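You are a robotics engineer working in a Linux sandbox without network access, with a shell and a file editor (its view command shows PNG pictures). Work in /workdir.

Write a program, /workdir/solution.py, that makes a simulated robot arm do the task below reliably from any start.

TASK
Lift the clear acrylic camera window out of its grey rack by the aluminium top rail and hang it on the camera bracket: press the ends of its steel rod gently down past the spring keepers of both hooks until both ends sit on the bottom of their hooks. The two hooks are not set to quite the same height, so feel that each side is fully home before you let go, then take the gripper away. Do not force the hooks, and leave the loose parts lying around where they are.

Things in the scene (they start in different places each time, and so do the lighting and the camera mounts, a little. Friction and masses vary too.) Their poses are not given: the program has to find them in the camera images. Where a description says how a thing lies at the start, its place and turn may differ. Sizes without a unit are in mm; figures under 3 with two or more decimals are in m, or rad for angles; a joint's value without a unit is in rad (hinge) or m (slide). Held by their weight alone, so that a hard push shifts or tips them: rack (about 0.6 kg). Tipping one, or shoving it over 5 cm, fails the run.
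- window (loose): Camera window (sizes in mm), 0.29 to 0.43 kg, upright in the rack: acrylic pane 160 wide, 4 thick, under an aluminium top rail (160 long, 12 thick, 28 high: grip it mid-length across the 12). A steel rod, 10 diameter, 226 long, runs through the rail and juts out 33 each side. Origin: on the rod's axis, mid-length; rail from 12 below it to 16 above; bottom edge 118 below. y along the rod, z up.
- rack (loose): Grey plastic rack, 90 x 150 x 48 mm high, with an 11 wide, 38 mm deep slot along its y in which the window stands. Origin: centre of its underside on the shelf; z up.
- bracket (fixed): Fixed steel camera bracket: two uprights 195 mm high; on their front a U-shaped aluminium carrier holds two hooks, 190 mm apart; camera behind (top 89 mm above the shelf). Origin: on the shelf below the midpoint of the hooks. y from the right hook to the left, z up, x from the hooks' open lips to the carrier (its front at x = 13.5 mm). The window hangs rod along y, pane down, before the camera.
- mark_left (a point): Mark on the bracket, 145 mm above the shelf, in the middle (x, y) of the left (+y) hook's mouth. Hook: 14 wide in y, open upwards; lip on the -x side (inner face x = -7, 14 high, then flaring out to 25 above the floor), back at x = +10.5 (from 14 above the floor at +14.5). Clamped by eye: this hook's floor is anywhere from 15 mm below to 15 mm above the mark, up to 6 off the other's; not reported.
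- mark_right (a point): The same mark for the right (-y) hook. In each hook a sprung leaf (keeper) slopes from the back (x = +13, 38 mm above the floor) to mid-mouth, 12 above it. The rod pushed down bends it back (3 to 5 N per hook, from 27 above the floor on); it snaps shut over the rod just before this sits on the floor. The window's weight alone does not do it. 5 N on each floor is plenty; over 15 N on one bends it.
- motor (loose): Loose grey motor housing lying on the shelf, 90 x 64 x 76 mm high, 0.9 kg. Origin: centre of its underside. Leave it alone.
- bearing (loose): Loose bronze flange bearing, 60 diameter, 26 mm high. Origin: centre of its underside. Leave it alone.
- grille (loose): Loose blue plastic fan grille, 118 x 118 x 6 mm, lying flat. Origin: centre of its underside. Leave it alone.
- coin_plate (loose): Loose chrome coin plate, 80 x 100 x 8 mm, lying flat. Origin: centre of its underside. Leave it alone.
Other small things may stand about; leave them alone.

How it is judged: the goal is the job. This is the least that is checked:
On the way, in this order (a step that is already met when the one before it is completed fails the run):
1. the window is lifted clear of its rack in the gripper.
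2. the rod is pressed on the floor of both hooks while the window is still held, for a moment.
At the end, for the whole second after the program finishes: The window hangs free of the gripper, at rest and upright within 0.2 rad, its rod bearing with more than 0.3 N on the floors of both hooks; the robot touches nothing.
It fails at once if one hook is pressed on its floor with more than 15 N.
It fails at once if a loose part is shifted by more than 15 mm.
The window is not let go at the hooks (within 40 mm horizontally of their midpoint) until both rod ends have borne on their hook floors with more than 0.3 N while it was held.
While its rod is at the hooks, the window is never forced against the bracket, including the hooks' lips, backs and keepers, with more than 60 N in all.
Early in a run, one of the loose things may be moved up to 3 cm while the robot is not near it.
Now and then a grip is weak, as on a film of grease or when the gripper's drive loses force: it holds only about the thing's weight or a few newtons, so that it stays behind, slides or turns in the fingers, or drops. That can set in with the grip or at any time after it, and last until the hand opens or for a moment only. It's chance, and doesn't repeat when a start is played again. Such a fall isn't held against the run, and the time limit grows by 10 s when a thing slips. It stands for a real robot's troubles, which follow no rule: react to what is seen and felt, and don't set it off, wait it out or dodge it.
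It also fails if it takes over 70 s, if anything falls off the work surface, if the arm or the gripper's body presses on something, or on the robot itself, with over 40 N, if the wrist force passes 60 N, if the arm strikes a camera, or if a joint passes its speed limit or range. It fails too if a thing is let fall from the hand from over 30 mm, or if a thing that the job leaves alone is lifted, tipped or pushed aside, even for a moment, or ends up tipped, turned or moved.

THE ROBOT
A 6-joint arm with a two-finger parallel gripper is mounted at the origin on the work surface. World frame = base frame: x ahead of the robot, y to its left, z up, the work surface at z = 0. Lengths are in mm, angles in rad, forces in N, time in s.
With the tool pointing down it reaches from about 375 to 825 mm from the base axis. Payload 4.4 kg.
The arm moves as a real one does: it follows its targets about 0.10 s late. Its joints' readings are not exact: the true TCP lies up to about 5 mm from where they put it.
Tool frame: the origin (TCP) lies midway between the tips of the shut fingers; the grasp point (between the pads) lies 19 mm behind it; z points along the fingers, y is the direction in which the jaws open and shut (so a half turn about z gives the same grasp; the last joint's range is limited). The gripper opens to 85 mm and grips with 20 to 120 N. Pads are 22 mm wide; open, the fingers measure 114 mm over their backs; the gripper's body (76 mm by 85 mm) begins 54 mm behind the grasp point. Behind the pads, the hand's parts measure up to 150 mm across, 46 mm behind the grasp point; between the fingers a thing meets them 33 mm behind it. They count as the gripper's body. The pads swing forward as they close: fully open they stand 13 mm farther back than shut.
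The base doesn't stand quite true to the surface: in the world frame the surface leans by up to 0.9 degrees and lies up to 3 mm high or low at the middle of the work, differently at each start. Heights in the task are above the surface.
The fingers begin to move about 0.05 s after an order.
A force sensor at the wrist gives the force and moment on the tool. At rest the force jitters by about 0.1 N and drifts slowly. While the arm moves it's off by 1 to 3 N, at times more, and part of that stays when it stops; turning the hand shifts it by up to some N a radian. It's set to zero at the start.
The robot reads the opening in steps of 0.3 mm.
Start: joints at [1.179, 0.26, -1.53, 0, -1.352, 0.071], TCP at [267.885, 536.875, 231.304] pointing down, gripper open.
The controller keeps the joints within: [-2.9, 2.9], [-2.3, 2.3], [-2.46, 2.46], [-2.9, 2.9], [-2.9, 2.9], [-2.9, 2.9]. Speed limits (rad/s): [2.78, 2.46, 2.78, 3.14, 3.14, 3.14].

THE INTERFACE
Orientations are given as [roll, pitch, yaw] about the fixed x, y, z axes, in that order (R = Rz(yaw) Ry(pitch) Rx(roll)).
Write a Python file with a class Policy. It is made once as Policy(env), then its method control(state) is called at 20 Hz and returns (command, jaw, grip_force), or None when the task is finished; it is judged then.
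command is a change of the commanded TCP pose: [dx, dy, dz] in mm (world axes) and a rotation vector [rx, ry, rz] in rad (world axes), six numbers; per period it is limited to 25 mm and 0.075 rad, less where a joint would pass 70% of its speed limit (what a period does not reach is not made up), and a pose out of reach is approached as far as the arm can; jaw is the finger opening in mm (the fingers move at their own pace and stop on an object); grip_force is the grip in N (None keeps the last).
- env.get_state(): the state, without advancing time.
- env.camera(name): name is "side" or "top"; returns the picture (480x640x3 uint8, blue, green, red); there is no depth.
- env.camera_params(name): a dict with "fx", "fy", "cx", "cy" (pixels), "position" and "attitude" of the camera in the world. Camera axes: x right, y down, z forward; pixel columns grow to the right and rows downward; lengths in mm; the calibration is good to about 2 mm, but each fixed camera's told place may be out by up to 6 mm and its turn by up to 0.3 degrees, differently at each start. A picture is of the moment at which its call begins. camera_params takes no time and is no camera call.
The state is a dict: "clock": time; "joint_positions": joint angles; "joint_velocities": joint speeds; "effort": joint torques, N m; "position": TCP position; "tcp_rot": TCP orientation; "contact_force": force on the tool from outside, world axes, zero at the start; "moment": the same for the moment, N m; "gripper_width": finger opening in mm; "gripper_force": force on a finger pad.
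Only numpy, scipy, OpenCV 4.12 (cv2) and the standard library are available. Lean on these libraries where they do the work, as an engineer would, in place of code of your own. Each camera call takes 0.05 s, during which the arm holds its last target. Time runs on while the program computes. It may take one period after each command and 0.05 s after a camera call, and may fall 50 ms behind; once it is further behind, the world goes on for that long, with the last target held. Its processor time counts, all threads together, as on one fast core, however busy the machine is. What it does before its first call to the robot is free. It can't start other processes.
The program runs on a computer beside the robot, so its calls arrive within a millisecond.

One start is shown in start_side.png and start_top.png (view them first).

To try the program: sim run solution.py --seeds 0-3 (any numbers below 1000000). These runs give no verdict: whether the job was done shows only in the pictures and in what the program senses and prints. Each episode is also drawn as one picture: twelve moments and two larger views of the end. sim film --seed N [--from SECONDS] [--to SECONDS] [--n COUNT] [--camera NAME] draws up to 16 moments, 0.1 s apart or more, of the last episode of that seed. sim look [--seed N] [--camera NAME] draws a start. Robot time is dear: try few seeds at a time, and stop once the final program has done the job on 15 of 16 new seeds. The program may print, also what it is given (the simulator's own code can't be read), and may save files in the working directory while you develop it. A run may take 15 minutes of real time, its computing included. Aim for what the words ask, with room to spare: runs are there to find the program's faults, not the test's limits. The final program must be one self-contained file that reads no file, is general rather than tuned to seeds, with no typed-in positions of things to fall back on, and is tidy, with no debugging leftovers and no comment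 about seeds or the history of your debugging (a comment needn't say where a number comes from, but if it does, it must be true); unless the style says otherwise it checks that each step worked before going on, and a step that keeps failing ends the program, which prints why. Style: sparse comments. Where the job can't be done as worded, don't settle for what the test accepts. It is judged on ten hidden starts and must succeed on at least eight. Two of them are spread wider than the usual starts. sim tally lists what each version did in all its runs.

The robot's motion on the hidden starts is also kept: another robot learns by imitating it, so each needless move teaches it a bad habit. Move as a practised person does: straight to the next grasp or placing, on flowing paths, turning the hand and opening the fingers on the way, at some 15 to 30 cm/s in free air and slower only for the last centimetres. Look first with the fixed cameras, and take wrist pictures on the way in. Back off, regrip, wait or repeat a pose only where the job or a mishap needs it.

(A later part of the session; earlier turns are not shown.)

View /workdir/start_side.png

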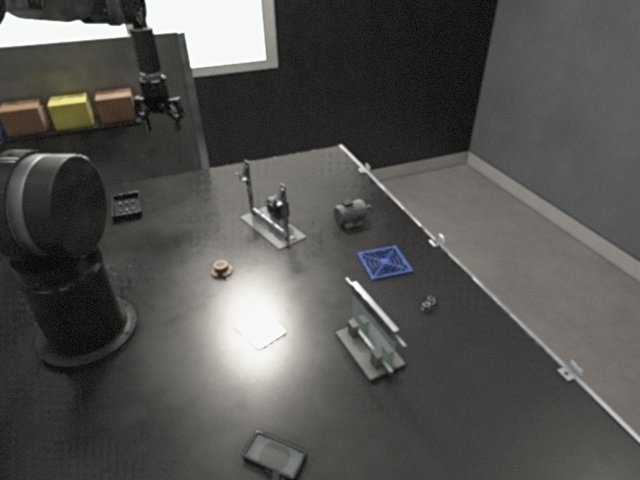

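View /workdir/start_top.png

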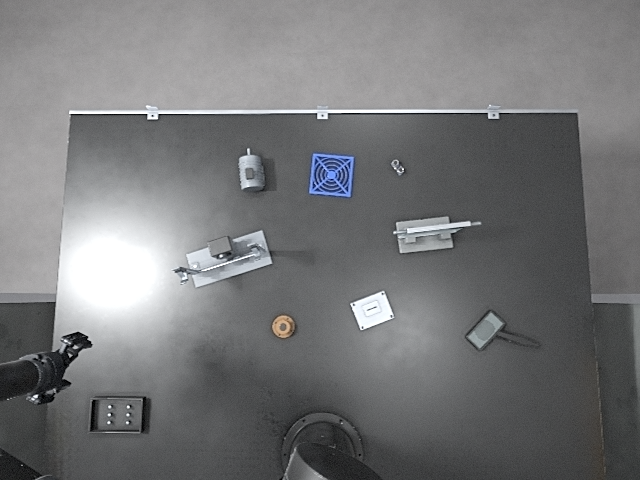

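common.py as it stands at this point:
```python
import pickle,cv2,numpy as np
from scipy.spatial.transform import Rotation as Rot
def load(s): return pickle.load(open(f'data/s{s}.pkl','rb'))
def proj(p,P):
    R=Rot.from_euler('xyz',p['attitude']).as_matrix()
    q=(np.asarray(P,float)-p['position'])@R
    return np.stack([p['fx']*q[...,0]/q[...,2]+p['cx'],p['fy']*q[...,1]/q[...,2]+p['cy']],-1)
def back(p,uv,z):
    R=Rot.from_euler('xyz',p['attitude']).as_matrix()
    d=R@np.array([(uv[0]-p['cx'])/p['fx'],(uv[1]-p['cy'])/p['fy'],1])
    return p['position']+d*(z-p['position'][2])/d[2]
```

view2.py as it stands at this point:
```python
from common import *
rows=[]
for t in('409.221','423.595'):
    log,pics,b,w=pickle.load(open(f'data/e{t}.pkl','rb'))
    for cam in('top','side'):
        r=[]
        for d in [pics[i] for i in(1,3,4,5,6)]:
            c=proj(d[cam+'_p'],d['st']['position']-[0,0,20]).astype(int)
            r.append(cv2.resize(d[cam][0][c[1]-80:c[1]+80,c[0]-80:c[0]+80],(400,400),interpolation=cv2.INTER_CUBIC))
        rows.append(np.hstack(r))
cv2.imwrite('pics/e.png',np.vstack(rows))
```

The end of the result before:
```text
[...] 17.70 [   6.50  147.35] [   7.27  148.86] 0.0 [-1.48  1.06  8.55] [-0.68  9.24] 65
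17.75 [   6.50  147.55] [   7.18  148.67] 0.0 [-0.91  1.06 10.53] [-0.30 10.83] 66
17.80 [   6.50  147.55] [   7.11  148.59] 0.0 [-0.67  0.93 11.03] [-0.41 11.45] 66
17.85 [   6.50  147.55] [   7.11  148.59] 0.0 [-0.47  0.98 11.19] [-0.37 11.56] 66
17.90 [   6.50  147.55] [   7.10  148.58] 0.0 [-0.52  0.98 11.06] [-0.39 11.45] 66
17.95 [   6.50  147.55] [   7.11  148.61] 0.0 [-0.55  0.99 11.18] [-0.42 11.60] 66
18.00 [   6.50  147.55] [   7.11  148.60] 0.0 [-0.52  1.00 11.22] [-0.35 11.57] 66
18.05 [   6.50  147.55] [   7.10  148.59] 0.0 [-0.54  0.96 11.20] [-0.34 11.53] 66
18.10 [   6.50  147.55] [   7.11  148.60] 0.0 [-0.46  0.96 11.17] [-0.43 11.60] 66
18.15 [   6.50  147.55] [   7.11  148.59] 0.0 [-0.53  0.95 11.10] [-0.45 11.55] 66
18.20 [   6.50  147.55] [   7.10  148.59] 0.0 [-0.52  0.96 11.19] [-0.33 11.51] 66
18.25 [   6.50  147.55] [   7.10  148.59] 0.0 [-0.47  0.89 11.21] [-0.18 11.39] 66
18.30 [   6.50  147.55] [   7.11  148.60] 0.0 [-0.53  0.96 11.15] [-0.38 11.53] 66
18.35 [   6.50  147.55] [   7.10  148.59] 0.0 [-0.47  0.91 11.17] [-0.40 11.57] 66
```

```bash
cd /workdir; cat > cap2.py <<'E'
import numpy as np, pickle, cv2
class Policy:
    def __init__(s, env):
        s.env=env;s.a=s.g();s.n=0
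    def g(s): return cv2.GaussianBlur(s.env.camera('top').astype(np.float32),(0,0),1.5)
    def control(s,st):
        s.n+=1
        if s.n%4==0:
            b=s.g();m=abs(b-s.a).max(2)>30;s.a=b
            if m.sum()>20: print('%.1f'%st['clock'],m.sum(),np.argwhere(m).mean(0)[::-1].round())
        if st['clock']>6:
            d={}
            for n in ('top','side'): d[n]=[s.env.camera(n)];d[n+'_p']=s.env.camera_params(n)
            pickle.dump(d,open('/workdir/data/late%.3f.pkl'%d['top_p']['position'][0],'wb'));return None
        return np.zeros(6),85,None
E
sim run cap2.py --seeds 2-15 | grep -v -e peaks -e drawn
```

```text
seed 2: ran (7.45 s)
seed 3: ran (7.45 s)
seed 4: ran (7.45 s)
seed 5: ran (7.45 s)
seed 6: ran (7.45 s)
seed 7: ran (7.45 s)
seed 8: ran (7.45 s)
seed 9: ran (7.45 s)
seed 10: ran (7.45 s)
seed 11: ran (7.45 s)
seed 12: ran (7.45 s)
seed 13: ran (7.45 s)
seed 14: ran (7.45 s)
seed 15: ran (7.45 s)
14 run
```

```bash
cd /workdir; cat > ctl.py <<'E'


DT = 0.05
HAND = Rotation.from_euler("xyz", [np.pi, 0.0, np.pi / 2])
TIP_BELOW_ROD = 22.0
SENSOR_ABOVE_ROD = 0.18
HOOK_SPAN = 0.19
JAW_OPEN = 50.0
GRIP = 20.0
CARRY_HEIGHT = 338.0
FEEL_HEIGHT = 197.0


class Failure(Exception):
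    pass


def shifted(pose, x=0.0, y=0.0, z=0.0):
    return pose + np.r_[turn(pose[3]).apply([x, y, z]), 0.0]


def at_height(pose, z):
    return np.array([pose[0], pose[1], z, pose[3]])


class Path:
    """A smooth, timed curve guided by poses (x, y, z, yaw)."""

    def __init__(self, poses, speed=280.0, start_speed=0.0, end_speed=0.0, accel=700.0):
        degree = min(2, len(poses) - 1)
        knots = np.r_[[0] * degree, np.linspace(0, 1, len(poses) - degree + 1), [1] * degree]
        self.poses = BSpline(knots, np.array(poses), degree)(np.linspace(0, 1, 200))
        steps = np.diff(self.poses, axis=0) * [1, 1, 1, 120]
        lengths = np.linalg.norm(steps, axis=1) + 1e-9
        bend = np.linalg.norm(np.diff(steps / lengths[:, None], axis=0), axis=1) / lengths[1:] + 1e-9
        v = np.r_[start_speed, np.minimum(speed, np.sqrt(accel / bend)), end_speed]
        for i in range(1, len(v)):
            v[i] = min(v[i], np.sqrt(v[i - 1] ** 2 + 2 * accel * lengths[i - 1]))
        for i in range(len(v) - 2, -1, -1):
            v[i] = min(v[i], np.sqrt(v[i + 1] ** 2 + 1.3 * accel * lengths[i]))
        self.times = np.r_[0, np.cumsum(2 * lengths / (v[1:] + v[:-1]))]

    def at(self, t):
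        return np.array([np.interp(t, self.times, column) for column in self.poses.T])


class Policy:
    def __init__(self, env):
        self.bracket_finder = Finder(BRACKET, 0.0)
        self.window_finder = Finder(np.vstack([WINDOW, RACK]), ROD_IN_RACK)
        self.env = env
        self.state = env.get_state()
        self.target = self.hand()
        self.jaw, self.grip = JAW_OPEN, GRIP
        self.steps = self.job()

    def control(self, state):
        self.state = state
        try:
            target = next(self.steps)
        except StopIteration:
            return None
        except Failure as why:
            print("Giving up:", why)
            return None
        change, self.target = target - self.target, target
        return np.r_[change[:3], 0.0, 0.0, change[3]], self.jaw, self.grip

    def hand(self):
        yaw = (Rotation.from_euler("xyz", self.state["tcp_rot"]) * HAND.inv()).as_euler("xyz")[2]
        return np.r_[self.state["position"] + TIP_BELOW_ROD * UP, yaw]

    def look(self, name):
        return View(self.env.camera(name), self.env.camera_params(name))

    def wrench(self):
        return turn(-self.target[3]).apply([self.state["contact_force"], self.state["moment"]])

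    def follow(self, path):
        for t in np.arange(DT, path.times[-1] + DT, DT):
            yield path.at(t)

    def hold(self, seconds):
        for _ in range(round(seconds / DT)):
            yield self.target

    def hook_forces(self, tare):
        force, moment = self.wrench() - tare
        sides = np.array([1, -1]) / HOOK_SPAN
        return force[0] / 2 - sides * moment[2], force[2] / 2 + sides * (moment[0] - SENSOR_ABOVE_ROD * force[1])

    def job(self):
        top = self.look("top")
        self.look("side")
        self.bracket = bracket = top.fit(BRACKET, self.bracket_finder.find(top))[0]
        guess = self.window_finder.find(top)
        self.window = window = max((top.fit(WINDOW, shifted(guess, y=y)) for y in (-5, 5)), key=lambda r: r[1])[0]
        yield from self.follow(Path([self.target, at_height(window, 285), at_height(window, 185), window]))
        self.jaw = 0.0
        yield from self.hold(0.45)
        mouth = shifted(bracket, x=0.5)
        yield from self.follow(Path([window, at_height(window, 230), at_height(window, CARRY_HEIGHT + 10), (at_height(window, CARRY_HEIGHT + 10) + at_height(mouth, CARRY_HEIGHT + 10)) / 2, at_height(mouth, CARRY_HEIGHT)]))
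        yield from self.hold(0.1)
        self.look("top")
        self.look("side")
        yield from self.follow(Path([self.target, at_height(mouth, FEEL_HEIGHT + 8)], speed=150, end_speed=20, accel=400))
        yield from self.press()
        self.jaw = JAW_OPEN
        yield from self.hold(0.3)
        yield from self.follow(Path([self.target, shifted(self.target, z=80)]))
        yield from self.follow(Path([self.target, self.target + [-60, 200, 0, 0]]))
        self.look("top")
        self.look("side")

    def press(self):
        samples = []
        for _ in range(8):
            samples.append(self.wrench())
            yield shifted(self.target, z=-20 * DT)
        self.tare = tare = np.mean(samples[3:], axis=0)
        touched = np.full(2, np.nan)
        passed = np.zeros(2, bool)
        while self.target[2] > 110:
            fx, fz = self.hook_forces(tare)
            z = self.hand()[2]
            touched[np.isnan(touched) & (fz > 1.0) & (np.hypot(fx, fz) > 1.8)] = z
            depth = np.nan_to_num(touched - z)
            passed |= (depth > 8) & (fz < 0.4)
            if (passed & (fz > 1.2) & (fx > -1.8)).all() or fz.max() > 9 or fz.sum() > 13:
                break
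            if fx.sum() > 2.0 and not passed.any():
                yield from self.follow(Path([self.target, shifted(self.target, x=5.0, z=1)], accel=300))
                yield from self.hold(0.2)
                continue
            speed = 20 if np.isnan(touched).all() else np.interp(depth.max(), [0, 8, 17], [15, 12, 4])
            yield shifted(self.target, z=-speed * DT)
        yield at_height(self.target, z + 0.3)
        yield from self.hold(0.5)
        self.tare = None
E
cat > dev.py <<'E'


import pickle
_P = Policy
class Policy(_P):
    tare = None
    def __init__(s, env):
        s.log = []; s.pics = []; super().__init__(env)
        s.tag = '%.3f' % env.camera_params('top')['position'][0]; print('TAG', s.tag)
        s.f = open('/workdir/data/r%s.pkl' % s.tag, 'wb')
    def look(s, name):
        st = s.env.get_state(); im = s.env.camera(name); p = s.env.camera_params(name)
        pickle.dump(('pic', name, im, p, st), s.f); s.f.flush()
        return View(im, p)
    def hook_forces(s, tare):
        s.hf = super().hook_forces(tare); return s.hf
    def control(s, st):
        s.hf = None
        r = super().control(st)
        g = s.steps; names = []
        while g is not None and hasattr(g, 'gi_code'): names.append(g.gi_code.co_name); g = g.gi_yieldfrom
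        pickle.dump(('st', st, s.target, s.hf, '/'.join(names[1:]), getattr(s, 'bracket', None), getattr(s, 'window', None)), s.f); s.f.flush()
        return r
E
cat > run.py <<'E'
import sys,subprocess,re,os
src=''.join(open(f).read() for f in sys.argv[2:]) if len(sys.argv)>2 else open('solution.py').read()+open('dev.py').read()
open('exp.py','w').write(src)
t=subprocess.run(['sim','run','exp.py','--seeds',sys.argv[1]],capture_output=True,text=True);t=t.stdout+t.stderr
ss=re.findall(r'seed (\d+):.*?TAG (\S+)',t,re.S)
for s,tag in ss: os.rename(f'data/r{tag}.pkl',f'data/run{s}.pkl')
print('\n'.join(l for l in t.splitlines() if 'TAG' not in l and 'printed' not in l).replace("(forces smoothed over 0.04 s; joint_speed as a share of its limit)",""),flush=True)
subprocess.run(['python3','plot.py']+[s for s,_ in ss])
E
cat >> common.py <<'E'
def run(s):
    f=open(f'data/run{s}.pkl','rb');L=[];P=[]
    while 1:
        try:r=pickle.load(f)
        except EOFError:return L,P
        (P if r[0]=='pic' else L).append(r[1:])
E
cat > plot.py <<'E'
from common import *
import sys
np.set_printoptions(precision=1,suppress=True)
ims=[]
for s in sys.argv[1:]:
    A,P=run(s);L=[l for l in A if 'press' in l[3]];im=np.full((300,660,3),255,np.uint8);ims.append(im)
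    cv2.putText(im,s,(5,20),0,.7,(0,0,0),2)
    H=[l for l in L if l[2] is not None]
    if not H: continue
    def raw(l):
        F,M=Rot.from_euler('z',-l[1][3]).apply([l[0]['contact_force'],l[0]['moment']]);k=np.array([1,-1])/.19
        return np.r_[F[0]/2-k*M[2],F[2]/2+k*(M[0]-.18*F[1])]
    f=np.array([raw(l) for l in L])-(raw(H[-1])-np.ravel(H[-1][2]));t=np.array([l[0]['clock'] for l in L]);z=np.array([l[0]['position'][2]+22 for l in L])
    X=(t-t[0])*min(90,650/(t[-1]-t[0]))
    for y in(-5,0,5,10,15):cv2.line(im,(0,200-y*12),(660,200-y*12),(200,200,200) if y else(0,0,0))
    for y,c in((f[:,0],(170,170,255)),(f[:,1],(255,200,150)),(f[:,2],(0,0,220)),(f[:,3],(220,0,0)),(-np.gradient(z,t)/2,(0,170,0))):
        cv2.polylines(im,[np.c_[X,200-y*12].astype(np.int32)],0,c,1,16)
    for i in range(0,len(L),15):cv2.putText(im,'%.0f'%z[i],(int(X[i]),295),0,.4,(0,0,0))
    print(s,'t %.1f-%.1f'%(t[0],t[-1]),'peak',f[:,2:].max(0),'final fx,fz',f[-1],'z %.1f'%z[-1],'grip %.0f'%L[-1][0]['gripper_force'])
while len(ims)%3: ims.append(ims[0]*0)
cv2.imwrite('pics/plot.png',np.vstack([np.hstack(ims[i:i+3]) for i in range(0,len(ims),3)]))
E
python3 run.py 0-5 vision.py ctl.py dev.py
```

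View /workdir/pics/plot.png

```text
seed 0: ran (18.99 s, 0.19 s of it while the program computed)
  peaks : {'wrist_N': 25.27, 'joint_speed': 0.23}
seed 1: ran (17.19 s, 0.19 s of it while the program computed)
  peaks : {'wrist_N': 27.7, 'joint_speed': 0.25}
seed 2: ran (18.43 s, 0.18 s of it while the program computed)
  peaks : {'wrist_N': 11.6, 'joint_speed': 0.24}
seed 3: ran (17.47 s, 0.17 s of it while the program computed)
  peaks : {'wrist_N': 14.48, 'joint_speed': 0.33}
seed 4: ran (17.52 s, 0.17 s of it while the program computed)
  peaks : {'wrist_N': 29.81, 'joint_speed': 0.22}
seed 5: ran (15.17 s, 0.12 s of it while the program computed)
  peaks : {'wrist_N': 12.21, 'joint_speed': 0.2}
seed 0 drawn, picture: /workdir/pics/film_78_0.png
seed 1 drawn, picture: /workdir/pics/film_78_1.png
seed 2 drawn, picture: /workdir/pics/film_78_2.png
seed 3 drawn, picture: /workdir/pics/film_78_3.png
seed 4 drawn, picture: /workdir/pics/film_78_4.png
seed 5 drawn, picture: /workdir/pics/film_78_5.png
6 run
0 t 9.3-15.1 peak [17.  12.2] final fx,fz [-0.9 -0.6 16.7 12.2] z 159.5 grip 26
1 t 7.8-13.3 peak [12.5 12.3] final fx,fz [-6.1 -8.6  5.  10.1] z 145.8 grip 24
2 t 8.4-14.6 peak [9.6 5.7] final fx,fz [-1.3 -0.8  9.5  5.5] z 151.8 grip 23
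3 t 7.7-13.6 peak [11.4  6.6] final fx,fz [-1.5 -0.7 11.2  6.5] z 157.4 grip 29
4 t 9.4-13.7 peak [11.9 14.7] final fx,fz [-8.9 -9.8 11.8 14.5] z 164.4 grip 25
5 t 7.6-11.3 peak [8.2 7.8] final fx,fz [0.5 1.6 8.2 7.6] z 155.6 grip 23
```

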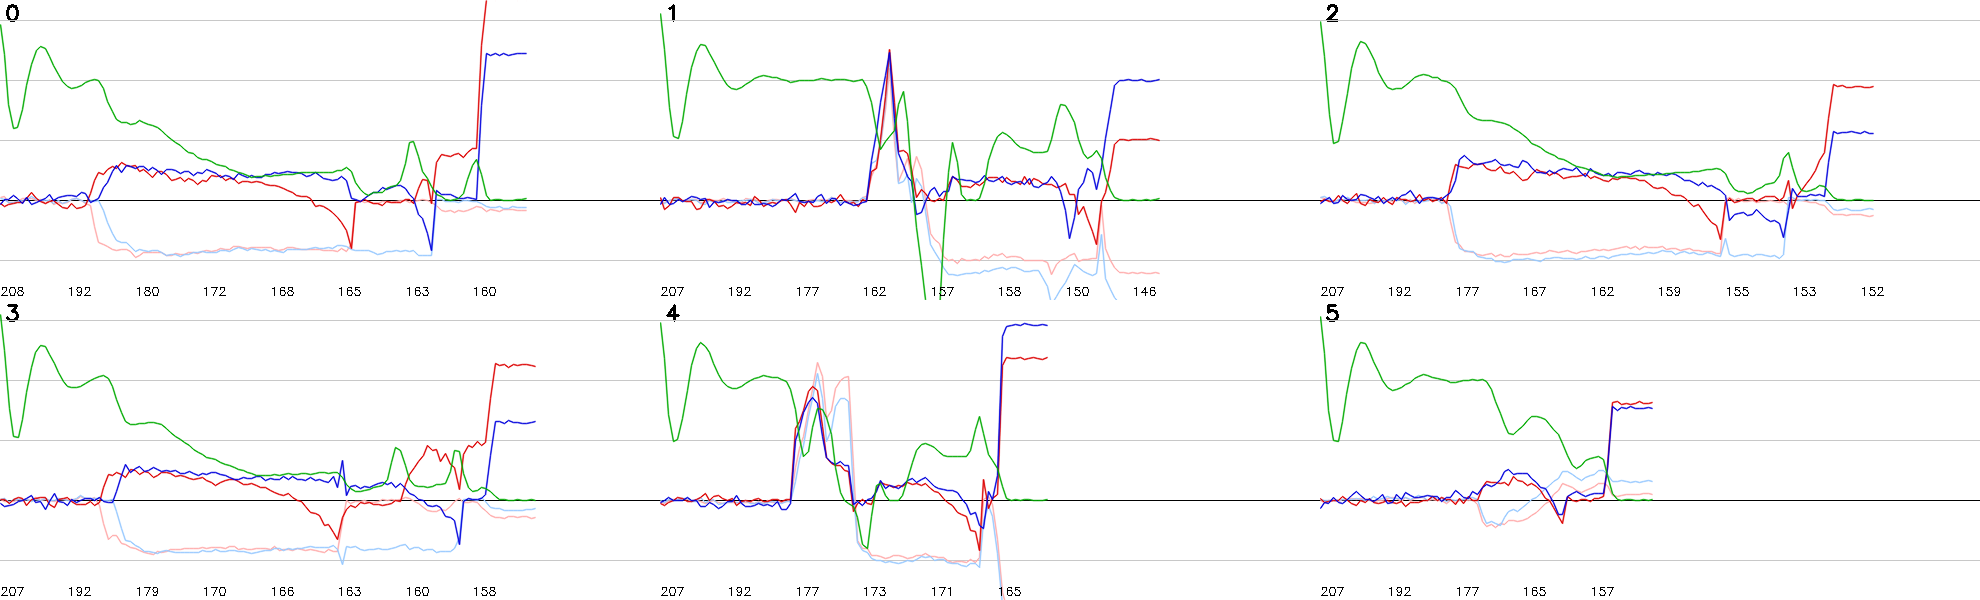

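```bash
cd /workdir; mkdir -p old; cp data/run*.pkl old/; python3 - <<'E'
t=open('ctl.py').read()
t=t.replace('''[0, 8, 17], [15, 12, 4])
            yield shifted(self.target, z=-speed * DT)''','''[0, 10, 18], [15, 12, 6])
            if passed.any(): speed = 2.5
            new = (-0.6 if dither > 0 else 0.6) if passed.any() else 0
            yield shifted(self.target, z=-speed * DT + new - dither)
            dither = new''').replace("        touched = np.full","        dither = 0\n        touched = np.full")
open('ctl.py','w').write(t)
E
python3 run.py 0,2,3 vision.py ctl.py dev.py
cat > view3.py <<'E'
from common import *
import sys
r=[]
for s in sys.argv[1:]:
    L,P=run(s)
    for n,im,p,st in [q for q in P if q[3]['position'][2]>280 and q[3]['gripper_width']<20][:2]:
        c=proj(p,st['position']-[0,0,30]).astype(int)
        r.append(cv2.resize(cv2.getRectSubPix(im,(160,160),(float(c[0]),float(c[1]))),(480,480),interpolation=cv2.INTER_CUBIC))
while len(r)%4:r.append(r[0]*0)
cv2.imwrite('pics/e.png',np.vstack([np.hstack(r[i:i+4]) for i in range(0,len(r),4)]))
E
python3 view3.py 0 1 2 3 4 5
```

View /workdir/pics/plot.png

View /workdir/pics/e.png

```text
seed 0: ran (19.47 s, 0.17 s of it while the program computed)
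  peaks : {'wrist_N': 11.87, 'joint_speed': 0.23}
seed 2: ran (18.67 s, 0.17 s of it while the program computed)
  peaks : {'wrist_N': 12.14, 'joint_speed': 0.24}
seed 3: ran (18.21 s, 0.16 s of it while the program computed)
  peaks : {'wrist_N': 10.56, 'joint_speed': 0.33}
seed 0 drawn, picture: /workdir/pics/film_81_0.png
seed 2 drawn, picture: /workdir/pics/film_81_2.png
seed 3 drawn, picture: /workdir/pics/film_81_3.png
3 run
0 t 9.3-15.6 peak [10.1  6. ] final fx,fz [ 0.7  0.4 10.1  5.8] z 157.5 grip 23
2 t 8.4-14.8 peak [7.6 4.3] final fx,fz [-1.1  0.1  7.5  4.3] z 151.8 grip 23
3 t 7.7-14.4 peak [8.3 4.5] final fx,fz [-0.7 -0.2  7.9  4.4] z 153.0 grip 22
```

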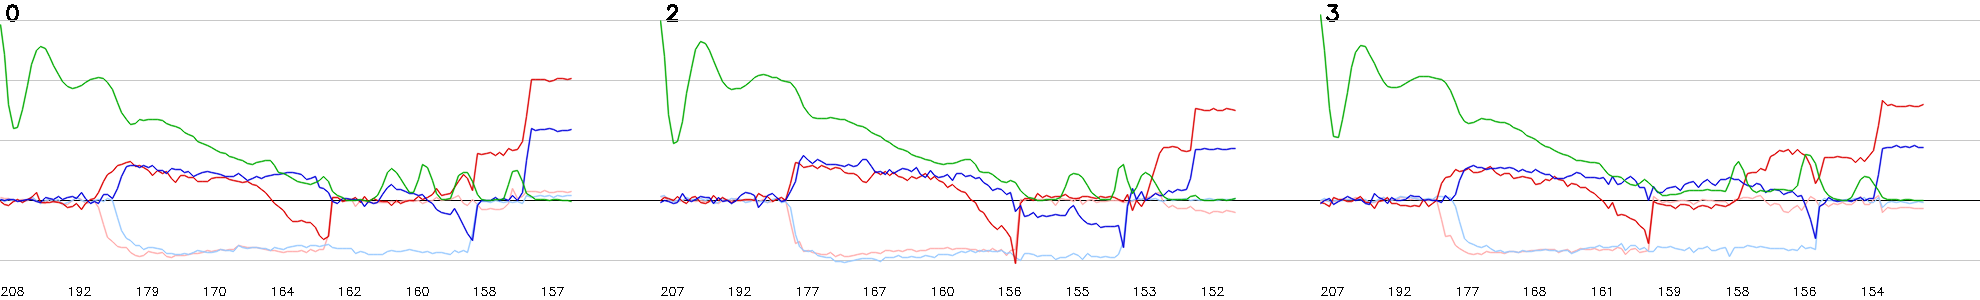

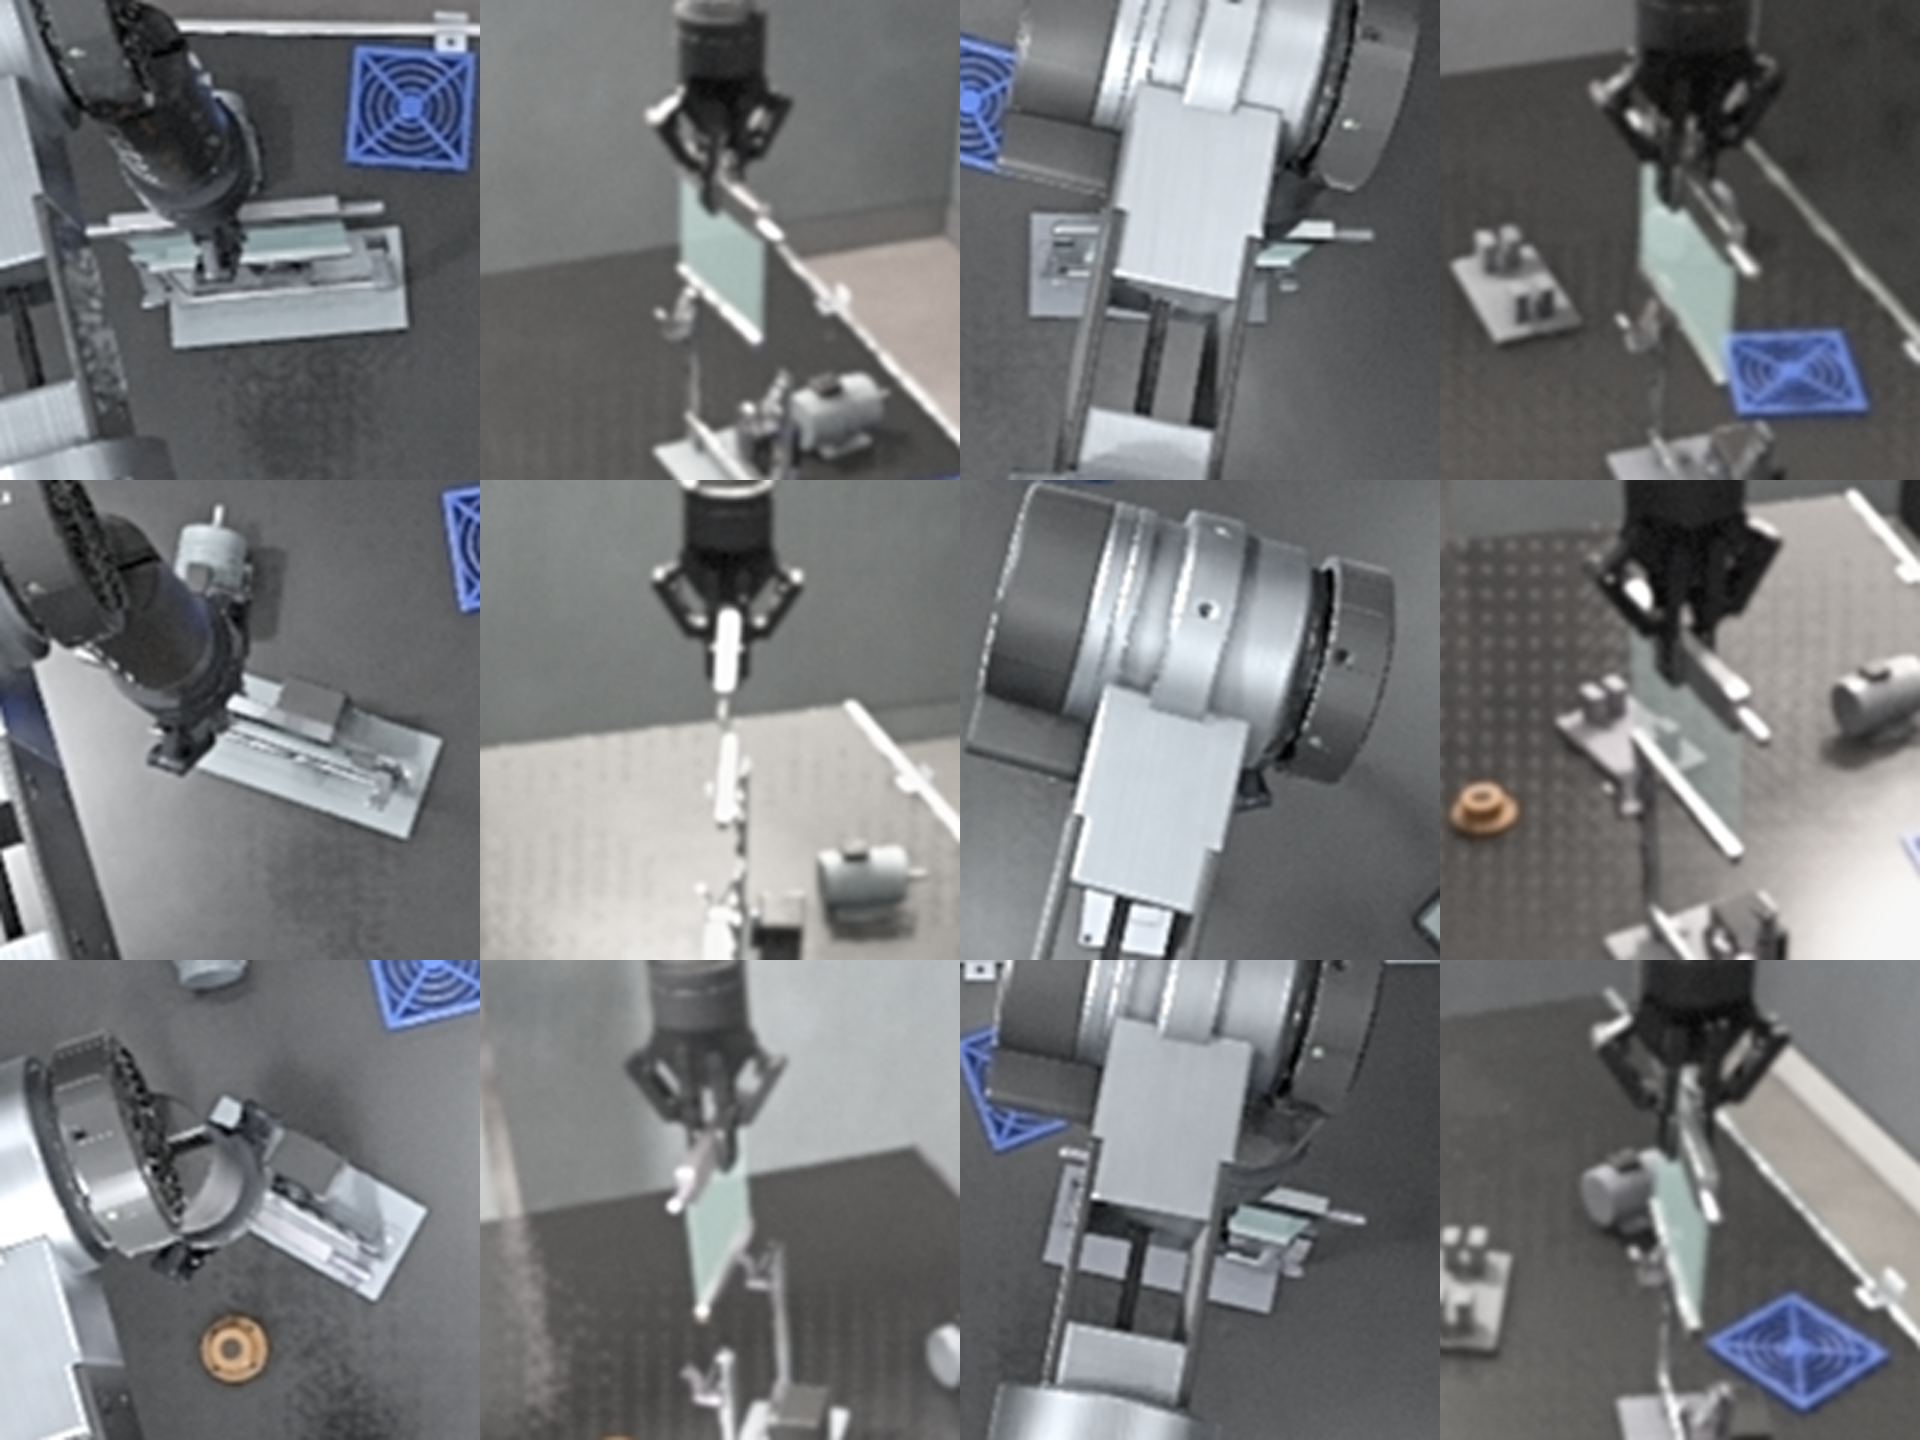

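```bash
cd /workdir; cat > view4.py <<'E'
from common import *
import sys
r=[]
for s in sys.argv[1:]:
    L,P=run(s)
    for n,im,p,st in [q for q in P if q[3]['position'][2]>280 and q[3]['gripper_width']<20][:2]:
        i0=[q for q in P if q[0]==n][0][1].astype(np.float32);im=im.astype(np.float32)
        g=np.median((im+1)/(i0+1),axis=(0,1));print(s,n,g);d=abs(im-i0*g).max(2);d=(255*d/(d+25)).astype(np.uint8)
        c=proj(p,st['position']-[0,0,30]).astype(int)
        r.append(cv2.resize(cv2.getRectSubPix(d,(160,160),(float(c[0]),float(c[1]))),(400,400),interpolation=cv2.INTER_CUBIC))
cv2.imwrite('pics/e.png',np.vstack([np.hstack(r[i:i+4]) for i in range(0,len(r),4)]))
E
python3 view4.py 0 1 2 3 4 5; cp old/run3.pkl data/runo3.pkl; cat > lift.py <<'E'
from common import *
import sys
np.set_printoptions(precision=1,suppress=True,floatmode='fixed',sign=' ')
for s in sys.argv[1:]:
    L,P=run(s);i=next(i for i,l in enumerate(L) if l[0]['gripper_width']<30);F0=L[i-2][0]['contact_force'];print(s)
    for l in L[i:i+16]+L[i+16:i+90:5]: st=l[0];print('%.2f z %.1f w %.1f g %.1f'%(st['clock'],st['position'][2]+22,st['gripper_width'],st['gripper_force']),st['contact_force']-F0)
E
python3 lift.py o3 > a; python3 lift.py 3 > b; paste a b; rm a b
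```

View /workdir/pics/e.png

```text
0 top [0.8780488 0.877551  0.877551 ]
0 side [0.92517006 0.92528737 0.9256757 ]
1 top [0.8292683  0.82941175 0.8287671 ]
1 side [0.97894734 0.9791667  0.9797297 ]
2 top [1.0382166 1.0382166 1.0382166]
2 side [1.0054348 1.0053191 1.0051813]
3 top [0.9736842 0.9735099 0.9734513]
3 side [0.9736842  0.9736842  0.97402596]
4 top [0.9514563 0.9512195 0.9512195]
4 side [1. 1. 1.]
5 top [0.8433735 0.8433735 0.8433735]
5 side [0.9113924  0.91129035 0.9113924 ]
o3	3
3.17 z 128.5 w 29.2 g 0.0 [ 0.3  0.2 -0.0]	3.16 z 128.5 w 29.2 g 0.0 [ 0.1  0.0  0.1]
3.23 z 128.4 w 21.7 g 0.0 [ 0.4 -0.0  0.1]	3.21 z 128.4 w 21.7 g 0.0 [ 0.1 -0.0  0.1]
3.27 z 128.4 w 14.2 g 0.0 [ 0.3  0.1  0.0]	3.26 z 128.4 w 14.2 g 0.0 [ 0.1 -0.0  0.3]
3.33 z 128.5 w 11.6 g 20.8 [ 0.4  0.1  6.3]	3.31 z 128.5 w 11.6 g 20.8 [ 0.3  0.1  6.7]
3.38 z 128.5 w 11.6 g 20.9 [-0.2 -0.2  6.7]	3.36 z 128.5 w 11.6 g 20.9 [-0.3 -0.3  6.9]
3.42 z 128.5 w 11.6 g 20.8 [-0.3 -0.1  6.4]	3.41 z 128.5 w 11.6 g 20.8 [-0.3 -0.3  6.8]
3.48 z 128.5 w 11.6 g 20.8 [-0.2 -0.1  6.5]	3.46 z 128.5 w 11.6 g 20.8 [-0.4 -0.2  6.8]
3.52 z 128.5 w 11.6 g 20.8 [-0.3 -0.3  6.4]	3.51 z 128.5 w 11.6 g 20.8 [-0.4 -0.2  6.8]
3.58 z 128.5 w 11.6 g 19.9 [-0.3 -0.1 -0.5]	3.56 z 128.5 w 11.6 g 19.9 [-0.3 -0.1 -0.1]
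3.62 z 129.1 w 11.6 g 19.5 [ 1.7  0.7 -4.4]	3.61 z 129.1 w 11.6 g 19.5 [ 1.4  1.1 -3.9]
3.67 z 130.9 w 11.6 g 21.4 [ 3.4  1.8 -5.4]	3.66 z 130.9 w 11.6 g 21.4 [ 3.7  1.4 -5.1]
3.73 z 134.7 w 11.6 g 19.5 [-0.0 -0.0 -5.1]	3.71 z 134.7 w 11.6 g 19.5 [-0.4 -0.2 -5.3]
3.77 z 141.8 w 11.6 g 19.5 [ 0.0 -0.2 -5.0]	3.76 z 141.8 w 11.6 g 19.5 [-0.5  0.1 -5.3]
3.83 z 152.1 w 11.6 g 19.5 [ 0.8  0.4 -5.6]	3.81 z 152.1 w 11.6 g 19.5 [ 0.8  0.9 -4.8]
3.88 z 164.7 w 11.6 g 19.5 [-0.2  0.6 -5.0]	3.86 z 164.7 w 11.6 g 19.5 [-0.2  0.9 -5.4]
3.92 z 179.1 w 11.6 g 19.5 [ 1.1  0.9 -3.2]	3.91 z 179.1 w 11.6 g 19.5 [ 0.5  1.4 -3.5]
3.98 z 194.4 w 11.6 g 19.5 [ 0.2 -1.1 -2.7]	3.96 z 194.4 w 11.6 g 19.5 [ 0.0 -0.5 -3.0]
4.22 z 267.8 w 11.6 g 19.5 [ 1.4  0.0 -3.4]	4.21 z 267.8 w 11.6 g 19.5 [ 2.0  0.5 -3.1]
4.47 z 317.3 w 11.6 g 19.6 [ 0.2  2.3 -2.7]	4.46 z 317.3 w 11.6 g 19.6 [-0.4  1.5 -2.5]
4.72 z 348.9 w 11.6 g 26.3 [ 0.7  1.3 -2.6]	4.71 z 348.8 w 11.6 g 19.6 [ 1.5  1.2 -2.4]
4.97 z 354.4 w 11.6 g 26.3 [-0.6  0.5 -3.8]	4.96 z 354.5 w 11.6 g 19.5 [-0.2  0.6 -3.9]
5.22 z 352.1 w 11.6 g 26.3 [ 0.4 -2.2 -3.5]	5.21 z 352.1 w 11.6 g 19.5 [-0.4 -0.8 -3.9]
5.47 z 349.5 w 11.6 g 26.3 [ 0.4  0.9 -4.4]	5.46 z 349.5 w 11.6 g 19.5 [ 0.1  0.8 -3.4]
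5.72 z 347.9 w 11.6 g 26.2 [-0.6 -0.2 -1.7]	5.71 z 347.9 w 11.6 g 19.5 [-0.5  0.7 -1.5]
5.97 z 342.7 w 11.6 g 26.2 [ 0.4  0.4 -3.9]	5.96 z 342.7 w 11.6 g 19.5 [ 0.4 -0.5 -3.6]
6.22 z 338.5 w 11.6 g 26.2 [ 0.1 -0.2 -3.9]	6.21 z 338.5 w 11.6 g 19.5 [ 0.2 -0.6 -3.3]
6.58 z 338.0 w 11.6 g 26.2 [ 0.0  0.5 -3.4]	6.56 z 338.0 w 11.6 g 19.5 [-0.3  0.4 -3.3]
6.83 z 317.5 w 11.6 g 26.3 [ 0.2  0.0 -3.7]	6.81 z 317.5 w 11.6 g 19.6 [ 0.7  0.1 -3.0]
7.08 z 274.1 w 11.6 g 26.3 [ 0.6 -0.3 -3.5]	7.06 z 274.1 w 11.6 g 19.6 [ 0.7  0.0 -3.3]
7.33 z 237.8 w 11.6 g 26.3 [ 0.3 -0.5 -3.6]	7.31 z 237.8 w 11.6 g 19.6 [-0.0 -0.5 -4.3]
7.58 z 212.4 w 11.6 g 26.3 [ 0.6 -0.0 -4.3]	7.56 z 212.4 w 11.6 g 19.6 [ 0.8 -0.4 -4.0]
```

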